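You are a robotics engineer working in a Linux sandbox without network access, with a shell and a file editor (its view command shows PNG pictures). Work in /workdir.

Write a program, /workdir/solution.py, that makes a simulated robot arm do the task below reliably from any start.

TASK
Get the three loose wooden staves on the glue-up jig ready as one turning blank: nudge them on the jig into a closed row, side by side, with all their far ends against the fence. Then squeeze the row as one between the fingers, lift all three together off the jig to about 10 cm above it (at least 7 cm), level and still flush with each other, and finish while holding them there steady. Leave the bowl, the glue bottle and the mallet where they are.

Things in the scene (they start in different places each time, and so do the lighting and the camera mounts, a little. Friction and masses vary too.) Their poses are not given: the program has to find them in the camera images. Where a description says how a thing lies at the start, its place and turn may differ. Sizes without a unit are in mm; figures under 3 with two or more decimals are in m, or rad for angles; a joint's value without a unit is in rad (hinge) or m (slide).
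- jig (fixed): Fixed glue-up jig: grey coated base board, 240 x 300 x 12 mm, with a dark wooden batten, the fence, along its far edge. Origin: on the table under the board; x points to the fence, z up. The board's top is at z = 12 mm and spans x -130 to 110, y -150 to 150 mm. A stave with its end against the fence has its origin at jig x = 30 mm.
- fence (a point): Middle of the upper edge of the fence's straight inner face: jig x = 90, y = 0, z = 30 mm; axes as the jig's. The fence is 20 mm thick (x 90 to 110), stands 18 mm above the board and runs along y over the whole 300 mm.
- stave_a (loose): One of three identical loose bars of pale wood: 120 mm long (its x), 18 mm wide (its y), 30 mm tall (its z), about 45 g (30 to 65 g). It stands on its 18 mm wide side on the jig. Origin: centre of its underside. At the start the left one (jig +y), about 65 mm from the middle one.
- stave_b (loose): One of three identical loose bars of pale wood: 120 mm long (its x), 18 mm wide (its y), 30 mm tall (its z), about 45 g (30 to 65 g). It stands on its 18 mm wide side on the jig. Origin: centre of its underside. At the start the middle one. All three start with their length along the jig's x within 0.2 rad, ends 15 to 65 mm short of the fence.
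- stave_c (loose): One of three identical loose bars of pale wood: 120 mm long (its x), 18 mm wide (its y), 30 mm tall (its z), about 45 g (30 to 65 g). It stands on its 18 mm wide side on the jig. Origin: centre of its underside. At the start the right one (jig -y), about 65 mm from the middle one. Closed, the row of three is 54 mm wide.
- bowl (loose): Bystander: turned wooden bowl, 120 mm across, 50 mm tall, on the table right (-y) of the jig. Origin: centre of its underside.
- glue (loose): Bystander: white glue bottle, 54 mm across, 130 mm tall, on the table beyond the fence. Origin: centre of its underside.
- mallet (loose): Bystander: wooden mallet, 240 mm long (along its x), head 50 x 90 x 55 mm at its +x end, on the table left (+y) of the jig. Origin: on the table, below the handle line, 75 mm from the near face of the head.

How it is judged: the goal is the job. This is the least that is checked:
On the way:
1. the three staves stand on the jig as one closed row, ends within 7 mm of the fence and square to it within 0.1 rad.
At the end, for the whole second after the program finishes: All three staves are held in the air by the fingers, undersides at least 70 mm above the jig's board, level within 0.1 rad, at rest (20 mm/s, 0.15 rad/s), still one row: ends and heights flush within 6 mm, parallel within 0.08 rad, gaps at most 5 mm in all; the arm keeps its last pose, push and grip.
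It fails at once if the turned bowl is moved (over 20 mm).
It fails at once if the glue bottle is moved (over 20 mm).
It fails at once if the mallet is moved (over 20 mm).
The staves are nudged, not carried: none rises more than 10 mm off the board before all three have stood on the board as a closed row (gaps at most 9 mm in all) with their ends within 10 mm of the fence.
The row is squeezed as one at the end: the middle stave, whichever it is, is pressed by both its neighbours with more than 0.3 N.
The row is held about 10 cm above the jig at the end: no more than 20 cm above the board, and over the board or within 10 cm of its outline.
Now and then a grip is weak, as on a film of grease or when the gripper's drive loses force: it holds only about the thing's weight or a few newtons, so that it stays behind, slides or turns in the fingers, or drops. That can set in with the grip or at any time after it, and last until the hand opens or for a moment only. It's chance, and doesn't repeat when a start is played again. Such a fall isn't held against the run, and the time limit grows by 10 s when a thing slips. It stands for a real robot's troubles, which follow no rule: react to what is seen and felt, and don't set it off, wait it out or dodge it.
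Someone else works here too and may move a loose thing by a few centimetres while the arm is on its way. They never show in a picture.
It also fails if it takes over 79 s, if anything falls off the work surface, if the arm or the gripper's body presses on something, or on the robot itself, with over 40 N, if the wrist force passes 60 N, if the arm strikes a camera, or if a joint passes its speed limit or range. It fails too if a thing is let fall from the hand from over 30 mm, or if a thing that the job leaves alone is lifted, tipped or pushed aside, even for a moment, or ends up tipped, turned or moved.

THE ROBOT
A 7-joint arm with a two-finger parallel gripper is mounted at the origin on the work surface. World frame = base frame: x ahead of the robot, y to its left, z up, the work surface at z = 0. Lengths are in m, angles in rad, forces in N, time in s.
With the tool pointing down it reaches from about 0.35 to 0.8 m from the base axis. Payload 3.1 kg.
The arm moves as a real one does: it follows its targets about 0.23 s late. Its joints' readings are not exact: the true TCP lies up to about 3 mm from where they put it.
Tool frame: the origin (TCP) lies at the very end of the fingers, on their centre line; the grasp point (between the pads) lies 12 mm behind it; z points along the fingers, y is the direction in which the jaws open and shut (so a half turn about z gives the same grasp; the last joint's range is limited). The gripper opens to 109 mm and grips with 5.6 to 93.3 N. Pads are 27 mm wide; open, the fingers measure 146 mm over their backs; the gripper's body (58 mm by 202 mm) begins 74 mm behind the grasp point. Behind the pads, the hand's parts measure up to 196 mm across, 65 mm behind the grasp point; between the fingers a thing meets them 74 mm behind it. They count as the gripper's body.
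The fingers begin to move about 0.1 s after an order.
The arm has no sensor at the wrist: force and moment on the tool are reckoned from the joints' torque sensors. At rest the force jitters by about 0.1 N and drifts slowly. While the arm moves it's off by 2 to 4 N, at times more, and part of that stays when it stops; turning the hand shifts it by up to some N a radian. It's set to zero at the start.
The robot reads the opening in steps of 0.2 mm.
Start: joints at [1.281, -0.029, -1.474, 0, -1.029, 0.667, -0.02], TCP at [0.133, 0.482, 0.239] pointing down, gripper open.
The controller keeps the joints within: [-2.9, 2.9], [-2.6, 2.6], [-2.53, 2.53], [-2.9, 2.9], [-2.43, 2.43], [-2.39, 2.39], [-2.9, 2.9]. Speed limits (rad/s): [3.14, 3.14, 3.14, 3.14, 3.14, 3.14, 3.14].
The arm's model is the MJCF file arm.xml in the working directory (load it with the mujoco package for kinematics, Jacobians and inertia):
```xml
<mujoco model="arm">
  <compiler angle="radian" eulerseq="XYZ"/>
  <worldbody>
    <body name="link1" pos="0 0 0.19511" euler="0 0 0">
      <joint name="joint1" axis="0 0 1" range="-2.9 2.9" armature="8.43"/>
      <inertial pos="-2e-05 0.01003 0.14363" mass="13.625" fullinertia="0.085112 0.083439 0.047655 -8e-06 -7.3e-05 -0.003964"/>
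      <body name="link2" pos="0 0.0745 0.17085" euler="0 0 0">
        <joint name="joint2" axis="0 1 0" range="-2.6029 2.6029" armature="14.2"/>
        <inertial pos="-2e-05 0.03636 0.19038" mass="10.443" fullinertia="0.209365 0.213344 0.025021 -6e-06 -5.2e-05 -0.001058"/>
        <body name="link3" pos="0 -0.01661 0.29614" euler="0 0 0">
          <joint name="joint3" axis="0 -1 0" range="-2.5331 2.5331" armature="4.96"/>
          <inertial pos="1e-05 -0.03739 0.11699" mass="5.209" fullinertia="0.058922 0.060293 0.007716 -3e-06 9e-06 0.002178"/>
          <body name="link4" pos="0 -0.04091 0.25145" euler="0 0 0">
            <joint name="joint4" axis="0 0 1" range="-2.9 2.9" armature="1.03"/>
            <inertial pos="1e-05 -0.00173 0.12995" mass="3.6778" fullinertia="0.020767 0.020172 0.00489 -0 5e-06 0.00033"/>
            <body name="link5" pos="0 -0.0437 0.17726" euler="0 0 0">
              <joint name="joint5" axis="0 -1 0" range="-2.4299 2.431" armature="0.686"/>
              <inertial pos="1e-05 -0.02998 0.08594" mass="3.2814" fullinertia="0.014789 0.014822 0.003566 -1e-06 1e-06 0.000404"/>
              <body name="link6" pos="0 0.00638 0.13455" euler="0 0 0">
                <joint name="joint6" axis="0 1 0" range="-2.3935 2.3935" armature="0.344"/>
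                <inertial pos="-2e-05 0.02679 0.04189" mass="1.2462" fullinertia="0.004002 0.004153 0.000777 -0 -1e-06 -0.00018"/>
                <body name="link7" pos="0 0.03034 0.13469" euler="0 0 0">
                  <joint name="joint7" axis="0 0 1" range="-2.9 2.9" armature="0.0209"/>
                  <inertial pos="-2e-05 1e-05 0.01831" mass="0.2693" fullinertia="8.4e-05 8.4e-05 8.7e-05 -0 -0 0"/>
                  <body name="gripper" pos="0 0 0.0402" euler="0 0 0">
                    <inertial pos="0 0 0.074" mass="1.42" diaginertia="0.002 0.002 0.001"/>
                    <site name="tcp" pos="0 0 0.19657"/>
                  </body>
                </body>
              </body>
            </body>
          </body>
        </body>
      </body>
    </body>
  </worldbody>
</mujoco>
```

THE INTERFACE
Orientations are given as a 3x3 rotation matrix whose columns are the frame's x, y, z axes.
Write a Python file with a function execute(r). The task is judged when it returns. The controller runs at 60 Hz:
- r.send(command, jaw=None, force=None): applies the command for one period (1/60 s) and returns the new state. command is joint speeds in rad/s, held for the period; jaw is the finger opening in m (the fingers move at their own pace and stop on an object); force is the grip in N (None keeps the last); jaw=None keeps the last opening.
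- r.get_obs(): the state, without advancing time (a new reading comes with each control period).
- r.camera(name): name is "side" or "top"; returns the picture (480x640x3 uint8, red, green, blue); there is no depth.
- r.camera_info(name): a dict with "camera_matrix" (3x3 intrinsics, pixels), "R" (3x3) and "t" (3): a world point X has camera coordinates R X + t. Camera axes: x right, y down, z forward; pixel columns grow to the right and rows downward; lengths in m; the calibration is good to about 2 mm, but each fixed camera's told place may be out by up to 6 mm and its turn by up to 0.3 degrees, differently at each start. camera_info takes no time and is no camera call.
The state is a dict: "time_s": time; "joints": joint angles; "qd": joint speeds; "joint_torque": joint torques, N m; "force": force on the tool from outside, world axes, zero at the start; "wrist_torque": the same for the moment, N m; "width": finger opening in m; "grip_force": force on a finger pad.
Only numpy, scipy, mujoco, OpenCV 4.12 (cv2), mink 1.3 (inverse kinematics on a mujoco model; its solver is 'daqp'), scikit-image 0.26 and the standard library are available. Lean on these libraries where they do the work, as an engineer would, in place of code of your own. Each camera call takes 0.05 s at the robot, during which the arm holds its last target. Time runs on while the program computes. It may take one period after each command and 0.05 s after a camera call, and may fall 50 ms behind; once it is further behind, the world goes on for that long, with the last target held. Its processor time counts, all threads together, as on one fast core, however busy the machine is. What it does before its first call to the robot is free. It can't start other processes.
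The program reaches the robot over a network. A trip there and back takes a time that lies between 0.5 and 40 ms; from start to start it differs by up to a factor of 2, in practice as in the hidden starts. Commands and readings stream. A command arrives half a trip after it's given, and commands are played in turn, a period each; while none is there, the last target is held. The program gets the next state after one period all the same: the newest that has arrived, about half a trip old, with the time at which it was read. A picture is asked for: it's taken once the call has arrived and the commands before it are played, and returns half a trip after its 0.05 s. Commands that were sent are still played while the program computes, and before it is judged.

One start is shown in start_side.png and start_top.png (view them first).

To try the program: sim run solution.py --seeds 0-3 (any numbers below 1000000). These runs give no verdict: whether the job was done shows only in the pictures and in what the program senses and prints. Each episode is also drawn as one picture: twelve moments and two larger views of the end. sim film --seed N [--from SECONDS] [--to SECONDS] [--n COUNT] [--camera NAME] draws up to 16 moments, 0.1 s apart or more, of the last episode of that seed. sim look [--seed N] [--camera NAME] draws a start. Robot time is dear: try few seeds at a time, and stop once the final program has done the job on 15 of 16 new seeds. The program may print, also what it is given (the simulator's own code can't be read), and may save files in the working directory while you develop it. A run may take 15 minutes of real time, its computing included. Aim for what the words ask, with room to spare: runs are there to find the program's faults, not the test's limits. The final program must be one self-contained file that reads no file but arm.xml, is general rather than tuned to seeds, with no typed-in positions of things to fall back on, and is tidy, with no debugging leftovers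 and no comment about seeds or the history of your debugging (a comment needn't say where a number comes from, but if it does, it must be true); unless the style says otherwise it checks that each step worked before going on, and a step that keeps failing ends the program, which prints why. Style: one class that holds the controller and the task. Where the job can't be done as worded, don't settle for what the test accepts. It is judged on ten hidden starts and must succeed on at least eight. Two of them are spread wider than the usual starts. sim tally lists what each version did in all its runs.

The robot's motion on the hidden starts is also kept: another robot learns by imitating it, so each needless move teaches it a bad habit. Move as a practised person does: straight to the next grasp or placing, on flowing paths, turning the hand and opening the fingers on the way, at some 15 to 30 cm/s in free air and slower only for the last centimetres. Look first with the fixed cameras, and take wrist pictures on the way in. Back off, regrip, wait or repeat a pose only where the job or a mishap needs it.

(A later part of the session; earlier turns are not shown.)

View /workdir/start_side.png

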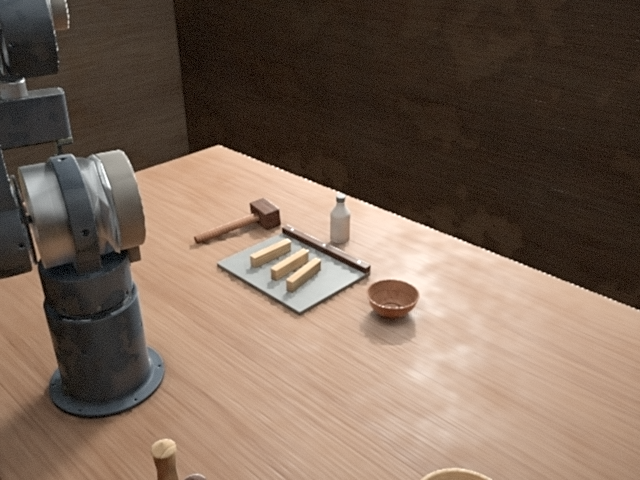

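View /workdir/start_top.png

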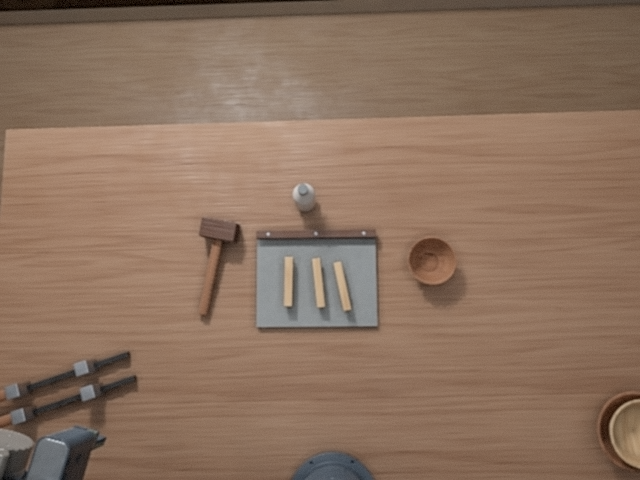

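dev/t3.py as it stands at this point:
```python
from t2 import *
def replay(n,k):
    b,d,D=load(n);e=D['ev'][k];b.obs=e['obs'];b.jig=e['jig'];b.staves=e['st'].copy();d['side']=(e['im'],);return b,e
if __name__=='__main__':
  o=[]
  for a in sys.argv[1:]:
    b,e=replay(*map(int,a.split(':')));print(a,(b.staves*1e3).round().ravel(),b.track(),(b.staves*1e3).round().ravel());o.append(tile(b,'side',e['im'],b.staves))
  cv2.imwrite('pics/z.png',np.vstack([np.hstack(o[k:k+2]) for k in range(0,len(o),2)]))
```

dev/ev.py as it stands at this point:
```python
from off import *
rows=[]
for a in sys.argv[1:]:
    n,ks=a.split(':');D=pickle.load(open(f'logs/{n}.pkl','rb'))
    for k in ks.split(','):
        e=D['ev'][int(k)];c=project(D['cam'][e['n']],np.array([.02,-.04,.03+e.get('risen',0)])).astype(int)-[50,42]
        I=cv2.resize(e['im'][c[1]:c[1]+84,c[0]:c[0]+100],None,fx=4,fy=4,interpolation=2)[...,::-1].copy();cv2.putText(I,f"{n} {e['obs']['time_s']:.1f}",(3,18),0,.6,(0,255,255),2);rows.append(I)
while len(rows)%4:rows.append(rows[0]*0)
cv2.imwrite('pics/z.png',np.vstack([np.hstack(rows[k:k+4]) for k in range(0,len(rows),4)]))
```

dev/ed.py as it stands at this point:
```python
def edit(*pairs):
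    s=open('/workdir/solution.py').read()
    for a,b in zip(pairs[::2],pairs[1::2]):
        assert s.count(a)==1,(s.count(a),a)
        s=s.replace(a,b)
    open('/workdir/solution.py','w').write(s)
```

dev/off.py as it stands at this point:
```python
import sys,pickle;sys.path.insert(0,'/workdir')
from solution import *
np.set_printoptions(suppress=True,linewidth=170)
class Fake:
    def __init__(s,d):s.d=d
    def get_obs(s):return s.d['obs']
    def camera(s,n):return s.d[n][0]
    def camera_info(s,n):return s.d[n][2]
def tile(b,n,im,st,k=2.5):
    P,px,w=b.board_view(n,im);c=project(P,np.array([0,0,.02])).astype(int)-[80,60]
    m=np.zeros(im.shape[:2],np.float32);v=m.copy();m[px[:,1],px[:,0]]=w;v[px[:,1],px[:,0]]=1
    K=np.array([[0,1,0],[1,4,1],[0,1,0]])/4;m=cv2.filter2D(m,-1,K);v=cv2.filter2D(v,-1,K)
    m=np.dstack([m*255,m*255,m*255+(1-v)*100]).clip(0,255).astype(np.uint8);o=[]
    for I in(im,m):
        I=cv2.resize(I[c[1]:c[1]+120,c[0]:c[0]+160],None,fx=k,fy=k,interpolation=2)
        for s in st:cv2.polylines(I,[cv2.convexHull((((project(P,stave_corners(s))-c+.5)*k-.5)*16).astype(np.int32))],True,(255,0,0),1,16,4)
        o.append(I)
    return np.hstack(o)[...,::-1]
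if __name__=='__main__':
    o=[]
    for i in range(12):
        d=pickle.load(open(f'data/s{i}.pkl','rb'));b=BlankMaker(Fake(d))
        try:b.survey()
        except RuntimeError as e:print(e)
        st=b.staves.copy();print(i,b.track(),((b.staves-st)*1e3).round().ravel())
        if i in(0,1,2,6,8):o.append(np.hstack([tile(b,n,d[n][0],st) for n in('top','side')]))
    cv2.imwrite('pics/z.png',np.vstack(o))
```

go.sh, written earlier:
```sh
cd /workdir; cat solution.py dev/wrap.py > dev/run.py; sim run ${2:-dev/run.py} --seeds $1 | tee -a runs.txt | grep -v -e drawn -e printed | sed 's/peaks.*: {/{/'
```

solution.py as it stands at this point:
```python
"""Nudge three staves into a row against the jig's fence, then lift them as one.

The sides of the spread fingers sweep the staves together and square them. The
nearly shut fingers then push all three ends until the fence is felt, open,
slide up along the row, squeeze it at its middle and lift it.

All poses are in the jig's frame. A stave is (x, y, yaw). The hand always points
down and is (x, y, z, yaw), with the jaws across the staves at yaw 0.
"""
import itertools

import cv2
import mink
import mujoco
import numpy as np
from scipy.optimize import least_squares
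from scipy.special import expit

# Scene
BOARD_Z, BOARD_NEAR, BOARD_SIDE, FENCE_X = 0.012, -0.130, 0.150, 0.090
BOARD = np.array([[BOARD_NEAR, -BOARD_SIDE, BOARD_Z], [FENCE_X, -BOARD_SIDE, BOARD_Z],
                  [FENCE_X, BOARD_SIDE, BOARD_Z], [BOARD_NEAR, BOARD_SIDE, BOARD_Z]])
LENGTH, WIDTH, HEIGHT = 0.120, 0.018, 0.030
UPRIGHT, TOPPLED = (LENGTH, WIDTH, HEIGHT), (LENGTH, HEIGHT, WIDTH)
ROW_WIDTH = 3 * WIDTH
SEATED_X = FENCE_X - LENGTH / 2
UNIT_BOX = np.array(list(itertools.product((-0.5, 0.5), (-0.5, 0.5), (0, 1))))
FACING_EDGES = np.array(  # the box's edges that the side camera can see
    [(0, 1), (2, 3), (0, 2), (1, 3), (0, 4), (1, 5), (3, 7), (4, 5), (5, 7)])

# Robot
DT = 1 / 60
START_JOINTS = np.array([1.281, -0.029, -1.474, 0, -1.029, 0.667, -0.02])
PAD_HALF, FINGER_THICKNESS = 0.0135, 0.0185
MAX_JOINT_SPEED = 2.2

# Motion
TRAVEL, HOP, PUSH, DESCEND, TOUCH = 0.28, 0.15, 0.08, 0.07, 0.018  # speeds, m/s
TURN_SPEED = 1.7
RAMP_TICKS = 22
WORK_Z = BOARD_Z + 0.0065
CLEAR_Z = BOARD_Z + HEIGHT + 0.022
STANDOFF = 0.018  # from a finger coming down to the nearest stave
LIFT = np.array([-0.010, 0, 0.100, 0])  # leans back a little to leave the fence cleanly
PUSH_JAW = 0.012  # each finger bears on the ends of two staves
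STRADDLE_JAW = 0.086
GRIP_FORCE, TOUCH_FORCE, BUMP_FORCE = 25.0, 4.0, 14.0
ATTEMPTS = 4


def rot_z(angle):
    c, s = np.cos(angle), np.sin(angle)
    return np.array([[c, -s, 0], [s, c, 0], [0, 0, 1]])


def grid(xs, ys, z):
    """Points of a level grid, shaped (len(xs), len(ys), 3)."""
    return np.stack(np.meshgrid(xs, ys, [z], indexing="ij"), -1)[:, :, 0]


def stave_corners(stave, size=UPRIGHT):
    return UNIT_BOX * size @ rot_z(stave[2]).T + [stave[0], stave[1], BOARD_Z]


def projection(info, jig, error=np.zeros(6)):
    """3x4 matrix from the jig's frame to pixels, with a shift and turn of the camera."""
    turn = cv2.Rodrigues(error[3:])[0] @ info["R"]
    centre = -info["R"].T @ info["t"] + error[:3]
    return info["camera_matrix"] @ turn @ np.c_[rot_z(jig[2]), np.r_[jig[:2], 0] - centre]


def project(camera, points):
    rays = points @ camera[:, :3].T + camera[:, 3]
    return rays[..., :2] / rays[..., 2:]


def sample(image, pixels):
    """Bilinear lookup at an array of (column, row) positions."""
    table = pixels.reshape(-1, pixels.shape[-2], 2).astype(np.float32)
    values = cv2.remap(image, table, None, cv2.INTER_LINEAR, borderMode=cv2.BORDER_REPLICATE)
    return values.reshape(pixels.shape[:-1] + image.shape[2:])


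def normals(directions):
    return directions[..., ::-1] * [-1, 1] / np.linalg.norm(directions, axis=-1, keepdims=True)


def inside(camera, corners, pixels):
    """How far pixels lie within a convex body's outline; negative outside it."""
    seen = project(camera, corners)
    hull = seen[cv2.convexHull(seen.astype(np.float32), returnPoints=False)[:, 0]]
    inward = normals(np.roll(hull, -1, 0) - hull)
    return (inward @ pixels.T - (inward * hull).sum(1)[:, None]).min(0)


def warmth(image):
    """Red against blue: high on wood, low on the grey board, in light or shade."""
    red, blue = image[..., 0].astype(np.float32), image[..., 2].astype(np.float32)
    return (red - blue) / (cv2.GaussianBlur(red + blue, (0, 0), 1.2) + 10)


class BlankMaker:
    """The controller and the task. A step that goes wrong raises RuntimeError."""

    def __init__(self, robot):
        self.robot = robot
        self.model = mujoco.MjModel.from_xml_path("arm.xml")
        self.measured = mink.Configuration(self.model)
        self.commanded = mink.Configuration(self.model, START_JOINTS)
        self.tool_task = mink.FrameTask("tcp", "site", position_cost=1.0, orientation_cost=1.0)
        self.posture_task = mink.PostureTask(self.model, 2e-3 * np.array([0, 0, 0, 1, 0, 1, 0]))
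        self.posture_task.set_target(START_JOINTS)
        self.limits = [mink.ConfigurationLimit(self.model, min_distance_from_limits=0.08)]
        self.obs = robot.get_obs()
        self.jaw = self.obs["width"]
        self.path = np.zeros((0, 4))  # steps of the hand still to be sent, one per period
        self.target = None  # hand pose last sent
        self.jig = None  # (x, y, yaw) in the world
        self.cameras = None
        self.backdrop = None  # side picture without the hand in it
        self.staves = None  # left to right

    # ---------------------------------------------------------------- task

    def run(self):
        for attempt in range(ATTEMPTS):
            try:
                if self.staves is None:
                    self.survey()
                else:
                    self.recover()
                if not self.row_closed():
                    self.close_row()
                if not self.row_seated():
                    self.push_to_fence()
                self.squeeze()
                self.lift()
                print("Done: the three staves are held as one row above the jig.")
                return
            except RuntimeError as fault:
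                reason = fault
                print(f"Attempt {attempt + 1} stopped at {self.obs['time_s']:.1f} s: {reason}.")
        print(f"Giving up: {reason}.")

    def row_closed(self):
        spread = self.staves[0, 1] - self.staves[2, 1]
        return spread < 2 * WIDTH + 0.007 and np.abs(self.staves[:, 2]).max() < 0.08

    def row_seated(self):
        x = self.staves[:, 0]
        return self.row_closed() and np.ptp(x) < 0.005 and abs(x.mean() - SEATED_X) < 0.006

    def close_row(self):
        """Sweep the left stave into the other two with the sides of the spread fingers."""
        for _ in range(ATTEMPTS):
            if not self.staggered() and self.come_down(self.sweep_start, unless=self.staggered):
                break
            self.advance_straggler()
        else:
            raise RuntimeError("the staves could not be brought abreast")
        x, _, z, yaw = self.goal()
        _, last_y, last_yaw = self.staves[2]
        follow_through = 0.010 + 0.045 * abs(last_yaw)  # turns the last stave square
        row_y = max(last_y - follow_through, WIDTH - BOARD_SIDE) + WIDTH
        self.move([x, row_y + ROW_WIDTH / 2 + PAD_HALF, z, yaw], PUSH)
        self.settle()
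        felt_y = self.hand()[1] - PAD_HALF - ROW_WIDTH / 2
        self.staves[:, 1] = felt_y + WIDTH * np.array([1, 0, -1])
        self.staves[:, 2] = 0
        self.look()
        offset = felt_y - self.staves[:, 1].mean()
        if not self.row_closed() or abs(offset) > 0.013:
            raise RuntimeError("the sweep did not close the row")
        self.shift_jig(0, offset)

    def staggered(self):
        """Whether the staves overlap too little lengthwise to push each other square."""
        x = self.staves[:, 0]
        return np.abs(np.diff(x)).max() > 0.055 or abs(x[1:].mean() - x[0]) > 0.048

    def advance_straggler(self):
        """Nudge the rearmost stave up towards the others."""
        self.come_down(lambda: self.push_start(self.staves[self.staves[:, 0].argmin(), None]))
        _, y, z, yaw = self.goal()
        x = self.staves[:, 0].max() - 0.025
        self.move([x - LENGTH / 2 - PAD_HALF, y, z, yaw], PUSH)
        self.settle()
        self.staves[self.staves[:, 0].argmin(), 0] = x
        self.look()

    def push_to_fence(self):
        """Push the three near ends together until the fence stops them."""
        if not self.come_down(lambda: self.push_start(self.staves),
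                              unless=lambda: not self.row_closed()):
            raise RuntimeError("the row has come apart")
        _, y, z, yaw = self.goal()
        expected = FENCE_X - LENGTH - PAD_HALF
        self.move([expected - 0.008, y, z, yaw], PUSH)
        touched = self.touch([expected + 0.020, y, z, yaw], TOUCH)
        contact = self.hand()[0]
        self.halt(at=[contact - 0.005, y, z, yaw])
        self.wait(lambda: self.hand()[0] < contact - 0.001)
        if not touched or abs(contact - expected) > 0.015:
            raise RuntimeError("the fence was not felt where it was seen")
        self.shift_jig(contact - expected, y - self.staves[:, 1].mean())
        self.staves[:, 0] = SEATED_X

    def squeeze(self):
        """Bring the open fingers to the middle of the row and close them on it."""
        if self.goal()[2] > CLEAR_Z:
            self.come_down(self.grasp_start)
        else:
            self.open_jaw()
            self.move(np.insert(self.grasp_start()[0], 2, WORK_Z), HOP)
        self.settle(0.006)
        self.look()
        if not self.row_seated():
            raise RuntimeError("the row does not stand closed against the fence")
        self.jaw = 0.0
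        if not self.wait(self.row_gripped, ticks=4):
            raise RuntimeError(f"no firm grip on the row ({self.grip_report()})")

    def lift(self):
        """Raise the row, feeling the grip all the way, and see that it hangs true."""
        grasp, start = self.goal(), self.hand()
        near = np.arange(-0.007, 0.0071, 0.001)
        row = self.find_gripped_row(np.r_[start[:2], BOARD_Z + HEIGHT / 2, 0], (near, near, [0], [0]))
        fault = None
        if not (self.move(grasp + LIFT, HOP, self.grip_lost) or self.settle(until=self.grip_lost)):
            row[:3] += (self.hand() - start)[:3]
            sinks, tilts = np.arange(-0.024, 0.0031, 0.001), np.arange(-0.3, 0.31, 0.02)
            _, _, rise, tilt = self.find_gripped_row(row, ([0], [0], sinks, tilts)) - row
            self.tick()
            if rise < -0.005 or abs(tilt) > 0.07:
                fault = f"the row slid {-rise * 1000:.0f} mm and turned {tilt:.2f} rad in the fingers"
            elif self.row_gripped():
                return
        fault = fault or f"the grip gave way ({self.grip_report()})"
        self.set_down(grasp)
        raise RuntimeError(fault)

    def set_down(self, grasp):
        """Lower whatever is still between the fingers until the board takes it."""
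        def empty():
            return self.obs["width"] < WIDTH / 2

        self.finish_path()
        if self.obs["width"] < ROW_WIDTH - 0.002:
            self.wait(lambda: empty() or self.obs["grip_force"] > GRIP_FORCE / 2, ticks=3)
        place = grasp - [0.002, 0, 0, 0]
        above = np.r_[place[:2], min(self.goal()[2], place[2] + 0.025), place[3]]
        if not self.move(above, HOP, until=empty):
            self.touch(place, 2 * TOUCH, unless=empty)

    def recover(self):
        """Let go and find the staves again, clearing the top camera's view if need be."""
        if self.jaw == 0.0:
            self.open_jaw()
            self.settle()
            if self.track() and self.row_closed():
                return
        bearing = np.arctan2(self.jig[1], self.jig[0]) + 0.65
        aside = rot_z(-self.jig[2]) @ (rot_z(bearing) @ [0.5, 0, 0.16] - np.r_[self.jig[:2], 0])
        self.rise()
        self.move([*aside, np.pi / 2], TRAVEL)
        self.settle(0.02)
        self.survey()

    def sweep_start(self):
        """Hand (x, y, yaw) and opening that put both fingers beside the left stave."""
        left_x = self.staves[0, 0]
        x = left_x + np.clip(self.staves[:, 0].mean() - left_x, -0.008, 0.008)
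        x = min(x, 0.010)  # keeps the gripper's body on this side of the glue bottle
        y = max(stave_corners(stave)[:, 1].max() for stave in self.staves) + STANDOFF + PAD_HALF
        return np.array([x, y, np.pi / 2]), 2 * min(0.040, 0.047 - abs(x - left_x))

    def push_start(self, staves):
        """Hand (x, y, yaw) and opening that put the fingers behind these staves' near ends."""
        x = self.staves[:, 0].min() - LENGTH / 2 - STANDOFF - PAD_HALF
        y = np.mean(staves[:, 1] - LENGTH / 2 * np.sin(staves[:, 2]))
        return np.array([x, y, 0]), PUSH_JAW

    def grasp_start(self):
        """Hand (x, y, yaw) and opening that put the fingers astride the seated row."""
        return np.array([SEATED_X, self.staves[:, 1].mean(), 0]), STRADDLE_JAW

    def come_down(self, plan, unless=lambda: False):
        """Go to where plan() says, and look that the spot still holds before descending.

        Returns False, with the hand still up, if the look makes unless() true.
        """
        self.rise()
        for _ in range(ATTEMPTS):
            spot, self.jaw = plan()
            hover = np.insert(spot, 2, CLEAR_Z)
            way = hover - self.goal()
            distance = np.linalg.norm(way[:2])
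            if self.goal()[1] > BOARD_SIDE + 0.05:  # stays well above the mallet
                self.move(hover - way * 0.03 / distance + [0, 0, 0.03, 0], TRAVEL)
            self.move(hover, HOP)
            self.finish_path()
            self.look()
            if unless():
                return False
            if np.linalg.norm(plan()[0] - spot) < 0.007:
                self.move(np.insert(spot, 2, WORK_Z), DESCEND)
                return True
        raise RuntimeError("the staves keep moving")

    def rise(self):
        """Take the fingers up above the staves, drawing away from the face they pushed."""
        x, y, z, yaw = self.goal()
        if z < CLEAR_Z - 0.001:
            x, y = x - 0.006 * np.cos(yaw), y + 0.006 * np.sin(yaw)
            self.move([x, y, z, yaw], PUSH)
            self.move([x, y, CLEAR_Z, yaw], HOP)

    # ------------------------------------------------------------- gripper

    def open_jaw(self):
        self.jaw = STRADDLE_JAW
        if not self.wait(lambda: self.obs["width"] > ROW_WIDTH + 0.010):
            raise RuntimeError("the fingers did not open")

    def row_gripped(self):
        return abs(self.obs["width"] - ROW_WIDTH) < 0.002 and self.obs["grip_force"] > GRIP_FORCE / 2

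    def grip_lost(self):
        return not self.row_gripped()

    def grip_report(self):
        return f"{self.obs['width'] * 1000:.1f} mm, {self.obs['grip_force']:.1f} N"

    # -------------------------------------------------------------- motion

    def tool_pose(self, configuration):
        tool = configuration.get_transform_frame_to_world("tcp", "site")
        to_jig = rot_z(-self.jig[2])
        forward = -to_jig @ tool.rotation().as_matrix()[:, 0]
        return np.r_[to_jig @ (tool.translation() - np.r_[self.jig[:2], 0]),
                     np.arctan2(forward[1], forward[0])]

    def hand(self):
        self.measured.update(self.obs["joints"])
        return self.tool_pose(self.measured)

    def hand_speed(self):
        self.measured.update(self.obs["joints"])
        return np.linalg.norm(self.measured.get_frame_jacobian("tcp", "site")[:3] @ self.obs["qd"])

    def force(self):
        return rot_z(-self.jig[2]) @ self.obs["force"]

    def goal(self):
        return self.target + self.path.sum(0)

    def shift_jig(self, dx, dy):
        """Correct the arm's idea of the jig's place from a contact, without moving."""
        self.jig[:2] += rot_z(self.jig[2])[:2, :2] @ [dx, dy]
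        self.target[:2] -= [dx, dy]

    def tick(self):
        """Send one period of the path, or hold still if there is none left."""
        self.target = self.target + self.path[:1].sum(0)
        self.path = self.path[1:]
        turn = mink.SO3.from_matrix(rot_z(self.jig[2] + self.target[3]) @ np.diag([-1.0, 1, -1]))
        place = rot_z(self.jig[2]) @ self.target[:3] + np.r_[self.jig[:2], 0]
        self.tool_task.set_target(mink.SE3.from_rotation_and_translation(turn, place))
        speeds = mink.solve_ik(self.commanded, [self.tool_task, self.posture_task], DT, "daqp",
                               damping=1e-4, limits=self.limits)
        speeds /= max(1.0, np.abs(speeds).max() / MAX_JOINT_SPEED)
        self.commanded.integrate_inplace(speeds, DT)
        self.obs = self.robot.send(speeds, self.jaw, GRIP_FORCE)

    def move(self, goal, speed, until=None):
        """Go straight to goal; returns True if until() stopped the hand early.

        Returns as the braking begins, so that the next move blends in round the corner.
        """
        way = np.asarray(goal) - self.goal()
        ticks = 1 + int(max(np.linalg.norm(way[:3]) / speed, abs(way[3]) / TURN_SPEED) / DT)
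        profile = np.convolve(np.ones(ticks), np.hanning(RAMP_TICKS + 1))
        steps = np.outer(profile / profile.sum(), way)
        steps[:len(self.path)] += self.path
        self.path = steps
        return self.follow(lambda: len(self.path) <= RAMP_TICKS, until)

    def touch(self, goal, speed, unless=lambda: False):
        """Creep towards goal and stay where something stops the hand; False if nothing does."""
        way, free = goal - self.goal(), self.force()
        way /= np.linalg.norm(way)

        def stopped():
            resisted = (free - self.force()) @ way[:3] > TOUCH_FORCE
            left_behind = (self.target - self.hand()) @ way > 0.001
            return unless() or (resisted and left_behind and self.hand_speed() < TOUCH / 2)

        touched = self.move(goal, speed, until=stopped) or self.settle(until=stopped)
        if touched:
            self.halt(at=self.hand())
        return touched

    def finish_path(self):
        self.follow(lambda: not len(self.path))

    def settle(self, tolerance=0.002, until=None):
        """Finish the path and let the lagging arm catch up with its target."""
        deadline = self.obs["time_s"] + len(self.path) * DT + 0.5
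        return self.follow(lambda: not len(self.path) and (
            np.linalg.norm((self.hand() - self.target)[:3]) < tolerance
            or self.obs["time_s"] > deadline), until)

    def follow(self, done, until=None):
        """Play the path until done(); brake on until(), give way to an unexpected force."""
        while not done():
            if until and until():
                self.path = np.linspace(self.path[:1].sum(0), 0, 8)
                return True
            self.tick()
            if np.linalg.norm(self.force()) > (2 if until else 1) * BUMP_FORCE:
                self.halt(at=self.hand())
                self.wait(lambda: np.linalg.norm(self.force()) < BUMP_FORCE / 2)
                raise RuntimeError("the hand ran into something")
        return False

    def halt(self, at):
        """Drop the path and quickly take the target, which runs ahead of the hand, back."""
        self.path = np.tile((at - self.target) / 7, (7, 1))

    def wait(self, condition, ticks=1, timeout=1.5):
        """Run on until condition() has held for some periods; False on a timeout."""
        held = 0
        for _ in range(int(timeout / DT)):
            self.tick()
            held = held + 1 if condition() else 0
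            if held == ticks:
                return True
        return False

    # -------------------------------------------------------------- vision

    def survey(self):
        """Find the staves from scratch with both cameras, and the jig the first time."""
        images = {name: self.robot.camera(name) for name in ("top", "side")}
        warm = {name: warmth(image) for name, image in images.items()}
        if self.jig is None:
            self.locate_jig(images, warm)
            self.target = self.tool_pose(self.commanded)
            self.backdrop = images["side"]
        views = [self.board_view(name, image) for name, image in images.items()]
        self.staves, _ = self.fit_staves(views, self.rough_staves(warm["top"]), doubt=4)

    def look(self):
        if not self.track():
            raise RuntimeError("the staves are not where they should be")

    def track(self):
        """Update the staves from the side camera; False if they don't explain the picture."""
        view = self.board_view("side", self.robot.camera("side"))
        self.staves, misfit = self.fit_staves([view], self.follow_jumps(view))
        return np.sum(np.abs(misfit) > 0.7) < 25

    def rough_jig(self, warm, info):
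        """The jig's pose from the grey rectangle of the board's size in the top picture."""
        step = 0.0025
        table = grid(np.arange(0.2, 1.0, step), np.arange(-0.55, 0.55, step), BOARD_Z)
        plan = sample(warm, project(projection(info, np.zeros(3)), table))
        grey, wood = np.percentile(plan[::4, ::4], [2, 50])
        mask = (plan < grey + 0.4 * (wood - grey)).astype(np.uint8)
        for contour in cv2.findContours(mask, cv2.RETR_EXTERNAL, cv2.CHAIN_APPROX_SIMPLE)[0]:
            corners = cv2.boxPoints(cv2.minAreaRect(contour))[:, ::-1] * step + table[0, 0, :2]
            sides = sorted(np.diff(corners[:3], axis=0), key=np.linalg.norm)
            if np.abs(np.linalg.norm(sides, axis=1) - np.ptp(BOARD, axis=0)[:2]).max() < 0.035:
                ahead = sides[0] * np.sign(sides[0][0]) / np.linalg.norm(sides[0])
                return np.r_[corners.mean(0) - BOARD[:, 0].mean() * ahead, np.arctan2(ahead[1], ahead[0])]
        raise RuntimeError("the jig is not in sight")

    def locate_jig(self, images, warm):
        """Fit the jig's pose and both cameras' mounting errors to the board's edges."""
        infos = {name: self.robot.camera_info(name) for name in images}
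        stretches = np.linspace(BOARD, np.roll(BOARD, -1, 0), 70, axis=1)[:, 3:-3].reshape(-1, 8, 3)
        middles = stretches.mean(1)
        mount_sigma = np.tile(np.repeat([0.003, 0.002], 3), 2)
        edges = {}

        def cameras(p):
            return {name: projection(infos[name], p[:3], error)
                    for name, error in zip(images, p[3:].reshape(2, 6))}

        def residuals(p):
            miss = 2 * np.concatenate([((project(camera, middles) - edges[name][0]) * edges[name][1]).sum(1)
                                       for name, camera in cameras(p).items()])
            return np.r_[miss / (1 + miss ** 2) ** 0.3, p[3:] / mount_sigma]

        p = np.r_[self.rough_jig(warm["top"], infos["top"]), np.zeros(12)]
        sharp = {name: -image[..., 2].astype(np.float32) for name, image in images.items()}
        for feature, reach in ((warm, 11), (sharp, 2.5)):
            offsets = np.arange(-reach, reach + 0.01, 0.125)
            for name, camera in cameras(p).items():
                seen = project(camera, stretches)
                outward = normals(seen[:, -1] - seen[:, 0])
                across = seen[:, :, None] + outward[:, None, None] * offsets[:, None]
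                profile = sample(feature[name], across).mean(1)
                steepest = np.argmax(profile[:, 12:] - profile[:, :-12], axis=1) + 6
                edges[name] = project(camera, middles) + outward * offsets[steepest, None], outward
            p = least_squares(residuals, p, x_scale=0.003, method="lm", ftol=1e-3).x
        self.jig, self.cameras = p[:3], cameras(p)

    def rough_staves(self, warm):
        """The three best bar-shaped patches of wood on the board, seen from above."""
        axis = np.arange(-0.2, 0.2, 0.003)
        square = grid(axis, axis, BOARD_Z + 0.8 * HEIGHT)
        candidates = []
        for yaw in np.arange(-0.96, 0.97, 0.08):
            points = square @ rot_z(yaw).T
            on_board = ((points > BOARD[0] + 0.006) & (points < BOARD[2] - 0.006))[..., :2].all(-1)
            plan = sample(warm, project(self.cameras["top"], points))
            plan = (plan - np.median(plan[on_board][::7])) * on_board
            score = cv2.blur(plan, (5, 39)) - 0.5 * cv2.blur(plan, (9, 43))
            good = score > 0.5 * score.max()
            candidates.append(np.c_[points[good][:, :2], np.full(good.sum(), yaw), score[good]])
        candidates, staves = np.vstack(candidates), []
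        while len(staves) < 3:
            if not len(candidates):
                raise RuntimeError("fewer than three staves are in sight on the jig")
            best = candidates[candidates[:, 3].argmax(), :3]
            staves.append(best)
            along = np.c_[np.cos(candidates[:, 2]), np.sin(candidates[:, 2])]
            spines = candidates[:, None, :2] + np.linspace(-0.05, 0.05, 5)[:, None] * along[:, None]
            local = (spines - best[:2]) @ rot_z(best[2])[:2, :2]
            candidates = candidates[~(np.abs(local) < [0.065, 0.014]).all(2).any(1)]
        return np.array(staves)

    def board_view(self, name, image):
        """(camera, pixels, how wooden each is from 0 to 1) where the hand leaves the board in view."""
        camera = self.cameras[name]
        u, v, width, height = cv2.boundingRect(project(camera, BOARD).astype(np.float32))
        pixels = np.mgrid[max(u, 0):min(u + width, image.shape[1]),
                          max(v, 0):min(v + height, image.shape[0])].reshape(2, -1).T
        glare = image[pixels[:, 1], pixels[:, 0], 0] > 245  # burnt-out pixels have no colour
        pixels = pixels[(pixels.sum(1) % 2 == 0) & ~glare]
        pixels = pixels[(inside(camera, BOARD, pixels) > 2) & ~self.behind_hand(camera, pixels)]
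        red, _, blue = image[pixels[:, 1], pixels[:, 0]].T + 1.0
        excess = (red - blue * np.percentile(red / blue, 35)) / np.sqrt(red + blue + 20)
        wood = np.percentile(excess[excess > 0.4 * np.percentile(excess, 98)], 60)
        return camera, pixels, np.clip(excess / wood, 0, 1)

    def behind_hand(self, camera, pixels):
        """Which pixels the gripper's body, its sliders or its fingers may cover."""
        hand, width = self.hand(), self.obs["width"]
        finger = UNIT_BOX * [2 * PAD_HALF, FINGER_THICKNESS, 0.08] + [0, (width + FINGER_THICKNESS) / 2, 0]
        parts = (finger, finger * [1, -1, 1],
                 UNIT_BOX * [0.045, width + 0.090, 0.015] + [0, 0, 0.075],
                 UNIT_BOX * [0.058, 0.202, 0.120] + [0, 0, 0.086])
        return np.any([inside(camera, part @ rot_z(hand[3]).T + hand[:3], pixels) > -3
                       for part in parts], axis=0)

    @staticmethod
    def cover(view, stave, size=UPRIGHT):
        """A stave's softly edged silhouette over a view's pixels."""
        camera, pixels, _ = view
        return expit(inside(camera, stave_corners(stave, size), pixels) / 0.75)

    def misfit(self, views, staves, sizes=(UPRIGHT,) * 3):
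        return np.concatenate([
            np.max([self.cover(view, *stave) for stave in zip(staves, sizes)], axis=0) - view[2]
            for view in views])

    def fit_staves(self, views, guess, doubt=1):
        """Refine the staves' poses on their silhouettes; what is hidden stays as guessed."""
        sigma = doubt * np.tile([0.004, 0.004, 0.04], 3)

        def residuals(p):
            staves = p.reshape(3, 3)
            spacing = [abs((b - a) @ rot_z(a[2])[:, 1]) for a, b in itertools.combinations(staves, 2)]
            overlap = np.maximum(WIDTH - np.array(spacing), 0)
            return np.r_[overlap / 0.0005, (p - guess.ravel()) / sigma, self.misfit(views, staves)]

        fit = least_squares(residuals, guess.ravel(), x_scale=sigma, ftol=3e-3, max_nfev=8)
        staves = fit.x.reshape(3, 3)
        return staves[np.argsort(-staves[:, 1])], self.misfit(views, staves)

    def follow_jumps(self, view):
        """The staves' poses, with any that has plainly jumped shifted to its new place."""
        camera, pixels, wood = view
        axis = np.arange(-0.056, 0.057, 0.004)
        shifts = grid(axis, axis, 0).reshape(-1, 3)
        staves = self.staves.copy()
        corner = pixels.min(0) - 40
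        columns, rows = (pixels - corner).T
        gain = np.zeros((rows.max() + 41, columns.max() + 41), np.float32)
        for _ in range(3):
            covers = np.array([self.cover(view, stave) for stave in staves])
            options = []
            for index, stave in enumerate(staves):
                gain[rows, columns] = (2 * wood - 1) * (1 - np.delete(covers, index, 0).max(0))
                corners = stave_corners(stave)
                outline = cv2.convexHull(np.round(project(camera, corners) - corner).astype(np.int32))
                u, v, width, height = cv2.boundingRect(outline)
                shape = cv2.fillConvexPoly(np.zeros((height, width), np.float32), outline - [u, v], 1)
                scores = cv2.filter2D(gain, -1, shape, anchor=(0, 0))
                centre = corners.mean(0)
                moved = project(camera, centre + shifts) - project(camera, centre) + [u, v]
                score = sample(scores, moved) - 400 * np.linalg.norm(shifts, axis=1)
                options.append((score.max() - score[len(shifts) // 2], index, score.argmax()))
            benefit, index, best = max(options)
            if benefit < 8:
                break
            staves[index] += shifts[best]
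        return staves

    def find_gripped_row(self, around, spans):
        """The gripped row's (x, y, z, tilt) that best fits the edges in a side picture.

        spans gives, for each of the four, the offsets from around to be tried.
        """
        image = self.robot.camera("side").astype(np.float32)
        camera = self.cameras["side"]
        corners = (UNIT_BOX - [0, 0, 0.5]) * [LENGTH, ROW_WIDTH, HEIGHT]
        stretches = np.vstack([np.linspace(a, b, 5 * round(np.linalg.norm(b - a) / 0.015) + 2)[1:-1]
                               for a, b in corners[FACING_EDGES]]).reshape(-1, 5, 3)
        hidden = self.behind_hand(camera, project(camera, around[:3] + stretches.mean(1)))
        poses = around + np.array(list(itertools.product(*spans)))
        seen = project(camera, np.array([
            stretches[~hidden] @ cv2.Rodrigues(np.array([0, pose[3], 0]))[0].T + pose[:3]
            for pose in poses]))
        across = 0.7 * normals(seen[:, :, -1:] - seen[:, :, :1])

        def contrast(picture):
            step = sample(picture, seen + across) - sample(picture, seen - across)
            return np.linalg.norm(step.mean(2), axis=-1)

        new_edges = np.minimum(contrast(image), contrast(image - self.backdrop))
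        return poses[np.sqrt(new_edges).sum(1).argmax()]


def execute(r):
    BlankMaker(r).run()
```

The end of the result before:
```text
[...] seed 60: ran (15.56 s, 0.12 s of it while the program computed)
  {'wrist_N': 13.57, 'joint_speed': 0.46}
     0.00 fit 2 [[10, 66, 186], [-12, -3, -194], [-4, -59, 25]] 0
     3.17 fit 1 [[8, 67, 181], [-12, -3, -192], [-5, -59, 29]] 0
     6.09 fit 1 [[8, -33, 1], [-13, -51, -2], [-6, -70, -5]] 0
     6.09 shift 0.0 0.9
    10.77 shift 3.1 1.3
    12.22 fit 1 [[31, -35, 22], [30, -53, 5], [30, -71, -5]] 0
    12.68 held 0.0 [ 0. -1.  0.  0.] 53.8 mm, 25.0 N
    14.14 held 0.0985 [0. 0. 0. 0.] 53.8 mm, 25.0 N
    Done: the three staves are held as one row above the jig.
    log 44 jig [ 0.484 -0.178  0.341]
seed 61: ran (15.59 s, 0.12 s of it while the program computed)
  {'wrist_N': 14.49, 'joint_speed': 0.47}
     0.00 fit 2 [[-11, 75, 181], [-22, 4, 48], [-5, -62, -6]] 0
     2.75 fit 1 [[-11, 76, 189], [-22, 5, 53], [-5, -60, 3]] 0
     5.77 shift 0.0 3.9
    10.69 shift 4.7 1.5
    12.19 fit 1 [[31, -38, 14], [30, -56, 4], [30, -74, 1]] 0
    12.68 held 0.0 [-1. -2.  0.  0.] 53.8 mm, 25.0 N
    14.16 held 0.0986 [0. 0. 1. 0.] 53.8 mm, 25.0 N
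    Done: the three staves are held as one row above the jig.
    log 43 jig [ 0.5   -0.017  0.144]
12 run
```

```bash
cd /workdir; cat > dev/t4.py <<'E'
from t3 import *
import inspect,textwrap,solution
src=textwrap.dedent(inspect.getsource(BlankMaker.find_gripped_row)).replace('return poses[np.sqrt(new_edges).sum(1).argmax()]','return np.sqrt(new_edges).sum(1)')
ns=dict(vars(solution));exec(src,ns)
T=np.arange(-.16,.161,.02)
for n in range(32,45):
    b,e=replay(n,-1);S=ns['find_gripped_row'](b,e['around'],([0],[0],np.arange(-.024,.0031,.001),T)).reshape(28,-1);S/=S.max();print(n,(S.max(0)*100).round().astype(int),S[:19].max().round(2))
def ratio(b,d):
    V=[b.board_view(c,d[c][0]) for c in('top','side')];c0=np.sum(b.misfit(V,b.staves)**2)
    return min(np.sum(b.misfit(V,b.staves,[TOPPLED if i==k else UPRIGHT for i in range(3)])**2)/c0 for k in range(3))
R=[]
for n in range(2,45):
    b,d,D=load(n);R.append(ratio(b,d))
    for k in [i for i,e in enumerate(D['ev']) if e['n']=='top'][1:]:
        e=D['ev'][k];b.obs=e['obs'];d['top']=(e['im'],);d['side']=(D['ev'][k+1]['im'],);b.survey();print(n,k,round(ratio(b,d),2),(b.staves*1e3).round().ravel())
print(np.sort(R).round(2))
E
python dev/t4.py; python dev/ev.py 35:-3,-2,-1 34:-3,-1 40:-3,-1 36:-1 37:-1 38:-1 39:-1 41:-1
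```

View /workdir/pics/z.png

```text
32 [ 66  65  65  68  74  82  91  98 100  98  92  87  82  80  77  75  72] 0.71
33 [ 54  58  60  67  77  85  91  97 100  98  90  87  82  79  76  73  71] 0.69
34 [ 85  90  92  97  98  99  99 100 100  98  97  97  97  97  96  92  90] 0.97
35 [ 60  62  66  74  83  95 100  98  96  97  93  92  94  91  87  84  82] 0.84
36 [ 64  63  66  72  81  91  95  99 100  97  92  90  86  85  87  88  88] 0.88
37 [ 59  58  57  66  80  92  98 100  99  97  92  89  88  87  84  81  79] 0.84
38 [ 59  57  60  64  74  84  92  95 100  97  90  84  81  81  79  76  72] 0.79
39 [ 57  55  60  69  76  87  93  99 100  94  85  82  76  74  73  73  72] 0.74
40 [ 54  58  63  67  78  86  97 100  98  92  85  86  83  82  79  76  71] 0.79
41 [ 64  69  74  78  84  91  92  95 100  99  92  85  85  82  78  76  77] 0.78
42 [ 52  53  55  61  75  86  94  99 100  95  87  81  80  77  73  69  64] 0.73
43 [ 59  60  64  67  74  89  97 100 100  99  96  92  90  86  81  81  79] 0.81
44 [ 55  60  63  72  82  91  95  99 100  99  96  92  91  91  90  87  84] 0.91
2 2 0.85 [-18.  65. -48.  -8.  -8.   2. -18. -58. -32.]
2 4 0.85 [-18.  65. -51.  -8.  -8.   2. -18. -58. -37.]
2 6 0.86 [-18.  65. -49.  -8.  -8.   1. -18. -58. -37.]
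5 5 0.58 [ 32. -28.   5.  31. -48. -20.  31. -68. -21.]
6 5 0.68 [ 32. -33.  34.  31. -52.  26.  32. -70.   4.]
7 5 0.62 [ 30. -34.  30.  29. -54.  -1.  30. -73.  -4.]
12 3 1.04 [ -11.   73.  148.  -31.    1. -184.  -11.  -68.  128.]
12 6 1.03 [ -11.   73.  148.  -31.    1. -183.  -11.  -68.  127.]
12 9 1.03 [ -11.   73.  148.  -31.    1. -184.  -11.  -68.  127.]
13 7 0.61 [  21.  -29.    3.   21.  -89.   -4.   22. -118.  -23.]
13 11 0.65 [  21.  -96.   10.   23. -116.   16.   22. -135.   12.]
13 14 0.65 [  21.  -96.    9.   23. -116.   16.   22. -135.   12.]
14 7 0.44 [ 22.   2.  83.  25. -65.  -1.  22. -93. -69.]
15 7 0.58 [  22.   39.   79.   25.  -46. -150.   22.  -76.  -14.]
16 8 0.52 [ 27.  -4. -20.  25. -55. -92.  25. -77. -45.]
17 7 0.59 [  27.    6. -120.   23.  -43.  -11.   21.  -75.    2.]
17 11 0.67 [ 28. -53.  60.  25. -74.  61.  22. -97.  29.]
17 16 0.68 [  28.  -75.   61.   25.  -97.   53.   22. -120.   27.]
Traceback (most recent call last):
  File "/workdir/dev/t4.py", line 13, in <module>
    b,d,D=load(n);R.append(ratio(b,d))
          ~~~~^^^
  File "/workdir/dev/t2.py", line 3, in load
    D=pickle.load(open(f'logs/{n}.pkl','rb'));e=D['ev']
                  ~~~~^^^^^^^^^^^^^^^^^^^^^^
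FileNotFoundError: [Errno 2] No such file or directory: 'logs/18.pkl'
```

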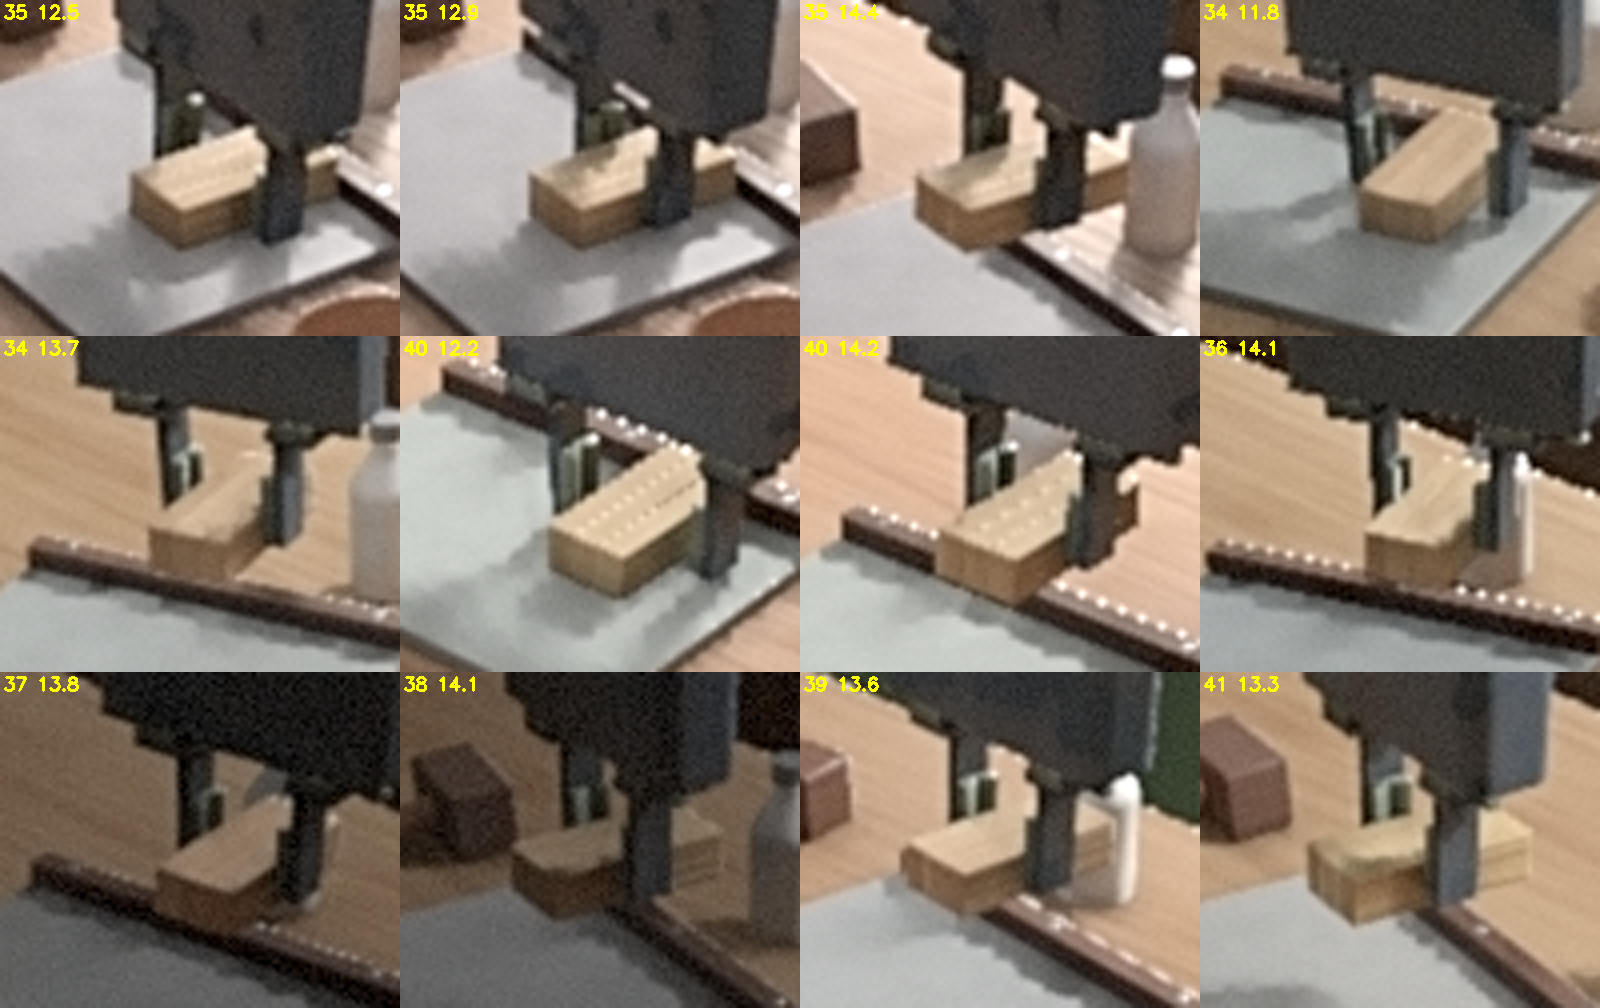

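```bash
cd /workdir; PYTHONPATH=dev python - <<'E'
from ed import edit
edit('UPRIGHT, TOPPLED = (LENGTH, WIDTH, HEIGHT), (LENGTH, HEIGHT, WIDTH)\n','',
'''def stave_corners(stave, size=UPRIGHT):
    return UNIT_BOX * size @''','''def stave_corners(stave):
    return UNIT_BOX * [LENGTH, WIDTH, HEIGHT] @''',
'def cover(view, stave, size=UPRIGHT)','def cover(view, stave)','stave_corners(stave, size)','stave_corners(stave)',
'''    def misfit(self, views, staves, sizes=(UPRIGHT,) * 3):
        return np.concatenate([
            np.max([self.cover(view, *stave) for stave in zip(staves, sizes)], axis=0) - view[2]
            for view in views])''','''    def misfit(self, views, staves):
        return np.concatenate([np.max([self.cover(view, stave) for stave in staves], axis=0) - view[2]
                               for view in views])''',
'''        return poses[np.sqrt(new_edges).sum(1).argmax()]''',
'''        slip = np.minimum(np.abs(poses - around) @ [0, 0, 1 / 0.012, 1 / 0.16], 1)
        return poses[np.argmax(np.sqrt(new_edges).sum(1) * (1 - 0.08 * slip))]  # near ties: least slip''',
'''{reason}.")
        print(f"Giving''','''{reason}.")
                if self.stave_toppled():
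                    reason = "a stave lies on its wide side, and nudging cannot stand it up"
                    break
        print(f"Giving''',
'''    def grip_report(''','''    def stave_toppled(self):
        """Whether the fingers have closed on a row that is wider by a toppled stave."""
        return self.jaw == 0.0 and self.obs["width"] > 2 * WIDTH + HEIGHT - 0.002

    def grip_report(''',
'if self.goal()[1] > BOARD_SIDE + 0.05:  # stays well above the mallet','if distance > 0.18:  # a long way: stay well above the mallet',
'''        return np.any([inside(camera, part @ rot_z(hand[3]).T + hand[:3], pixels) > -3
                       for part in parts], axis=0)''','''        bodies = [part @ rot_z(hand[3]).T + hand[:3] for part in parts]
        bodies.append((SHOULDER - np.r_[self.jig[:2], 0]) @ rot_z(self.jig[2]))
        return np.any([inside(camera, body, pixels) > -3 for body in bodies], axis=0)''',
"Which pixels the gripper's body, its sliders or its fingers may cover.","Which pixels the fingers, their sliders, the gripper's body or the shoulder may cover.",
'''MAX_JOINT_SPEED = 2.2
''','''MAX_JOINT_SPEED = 2.2
SHOULDER = np.array([(0.14 * np.cos(angle), 0.14 * np.sin(angle), z)  # a drum around it, in the world
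                     for angle in np.radians(np.arange(0, 360, 30)) for z in (0.26, 0.47)])
''','where the hand leaves the board in view','where the board is in view')
E
sed -i 's/behind_hand/behind_robot/g' solution.py
cat > dev/t5.py <<'E'
from off import *
class K:
    def __init__(s):s.q=START_JOINTS.copy();s.t=0;s.Q=[];s.V=[]
    def get_obs(s):return dict(joints=s.q,qd=np.zeros(7),width=.1,force=np.zeros(3),time_s=s.t)
    def send(s,v,*a):s.q=s.q+v*DT;s.t+=DT;s.Q.append(s.q);s.V.append(v);return s.get_obs()
for r in(.40,.69):
 for az in(-.55,.55):
  for yaw in(-.6,.6):
    k=K();b=BlankMaker(k);b.jig=np.array([r*np.cos(az),r*np.sin(az),yaw]);b.target=b.tool_pose(b.commanded);E=[]
    for g in([-.02,.115,.064,1.57],[-.02,.115,.018,1.57],[-.02,-.03,.018,1.57],[-.127,-.07,.064,0],[-.127,-.07,.018,0],[.03,-.07,.018,0],[.02,-.07,.118,0]):
        b.move(g,TRAVEL);b.finish_path();E.append(abs(b.hand()-g).max())
    print(r,az,yaw,round(max(E)*1e3,2),np.abs(k.Q).max(0).round(2),np.abs(k.V).max().round(2))
E
python dev/t5.py
cat > dev/inject.py <<'E'
_D=Dev
class Dev(_D):
    state=0;n=0;stag=True
    def __init__(s,r):
        super().__init__(r);send=r.send;s.mode=None
        def f(v,jaw,force):
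            if s.mode is None:
                for k,m in enumerate(MODES):
                    try: os.mkdir(f'/workdir/dev/lock{k}');s.mode=m;print('MODE',m);break
                    except OSError: pass
            z=s.hand()[2]
            if s.state==0 and jaw==0 and (z>.06 if s.mode=='weak' else z>.03 if s.mode=='low' else s.target[2]>.02) and s.mode!='stagger': s.state=1
            if s.state==1:
                if jaw>0:s.state=2
                elif s.mode=='weak':force=5.6
                elif s.mode=='low':
                    s.n+=1;force=5.6
                    if 6<s.n<25:jaw=.0545
                elif z<(.024 if s.mode=='slide' else .042):
                    o=dict(send(v,.0548,5.6));o['grip_force']=25.;s.n=0;return o
                elif s.n<20:
                    s.n+=1;o=dict(send(v,jaw,force))
                    if s.mode=='slide':o['grip_force']=25.
                    return o
            return send(v,jaw,force)
        s.robot.send=staticmethod(f)
    def staggered(s): return super().staggered() or (s.mode=='stagger' and s.stag)
    def advance_straggler(s): s.stag=False;super().advance_straggler()
E
(cat solution.py dev/wrap.py dev/inject.py; echo "MODES=['weak','stay','slide','stagger']") > dev/inj.py; sh dev/go.sh 53 dev/inj.py
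```

```text
0.4 -0.55 -0.6 0.01 [1.28 0.86 2.45 0.   1.14 0.73 1.62] 1.54
0.4 -0.55 0.6 0.01 [1.28 1.06 2.45 0.   1.28 0.77 2.82] 1.55
0.4 0.55 -0.6 0.0 [1.28 0.79 2.45 0.   1.03 0.74 1.41] 2.02
0.4 0.55 0.6 0.01 [1.28 0.84 2.45 0.   1.04 0.74 1.73] 1.51
0.69 -0.55 -0.6 0.0 [1.28 0.77 1.95 0.   1.1  0.83 1.58] 1.61
0.69 -0.55 0.6 0.0 [1.28 0.97 2.1  0.   1.14 0.85 2.78] 1.51
0.69 0.55 -0.6 0.0 [1.28 1.1  1.54 0.   1.03 0.93 1.28] 1.84
0.69 0.55 0.6 0.0 [1.28 0.79 1.59 0.   1.03 0.84 1.68] 1.59
seed 53: ran (18.83 s, 0.12 s of it while the program computed)
  {'wrist_N': 14.15, 'joint_speed': 0.49}
     0.00 fit 2 [[-26, 69, 74], [14, 6, -88], [-4, -61, 111]] 0
    MODE weak
     2.44 fit 1 [[-26, 69, 76], [15, 6, -89], [-3, -60, 113]] 0
     5.38 fit 1 [[-25, -39, 20], [13, -56, 0], [-3, -76, -9]] 0
     5.38 shift 0.0 1.6
     7.16 fit 1 [[-24, -42, 29], [13, -59, 0], [-3, -78, -12]] 0
    10.28 shift 3.8 1.8
    11.74 fit 1 [[31, -42, 36], [30, -60, -1], [31, -78, -10]] 0
    12.21 held 0.0 [ 1. -3.  0.  0.] 53.8 mm, 25.0 N
    Attempt 1 stopped at 14.7 s: the grip gave way (54.1 mm, 5.3 N).
    14.96 fit 1 [[32, -41, 36], [31, -59, -2], [32, -78, -11]] 0
    15.44 fit 1 [[32, -41, 36], [31, -59, -3], [32, -79, -9]] 0
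    15.91 held 0.0 [-2. -2.  0.  0.] 53.8 mm, 25.0 N
    17.41 held 0.0988 [0. 0. 0. 0.] 53.8 mm, 25.0 N
    Done: the three staves are held as one row above the jig.
    log 45 jig [0.537 0.16  0.304]
1 run
```

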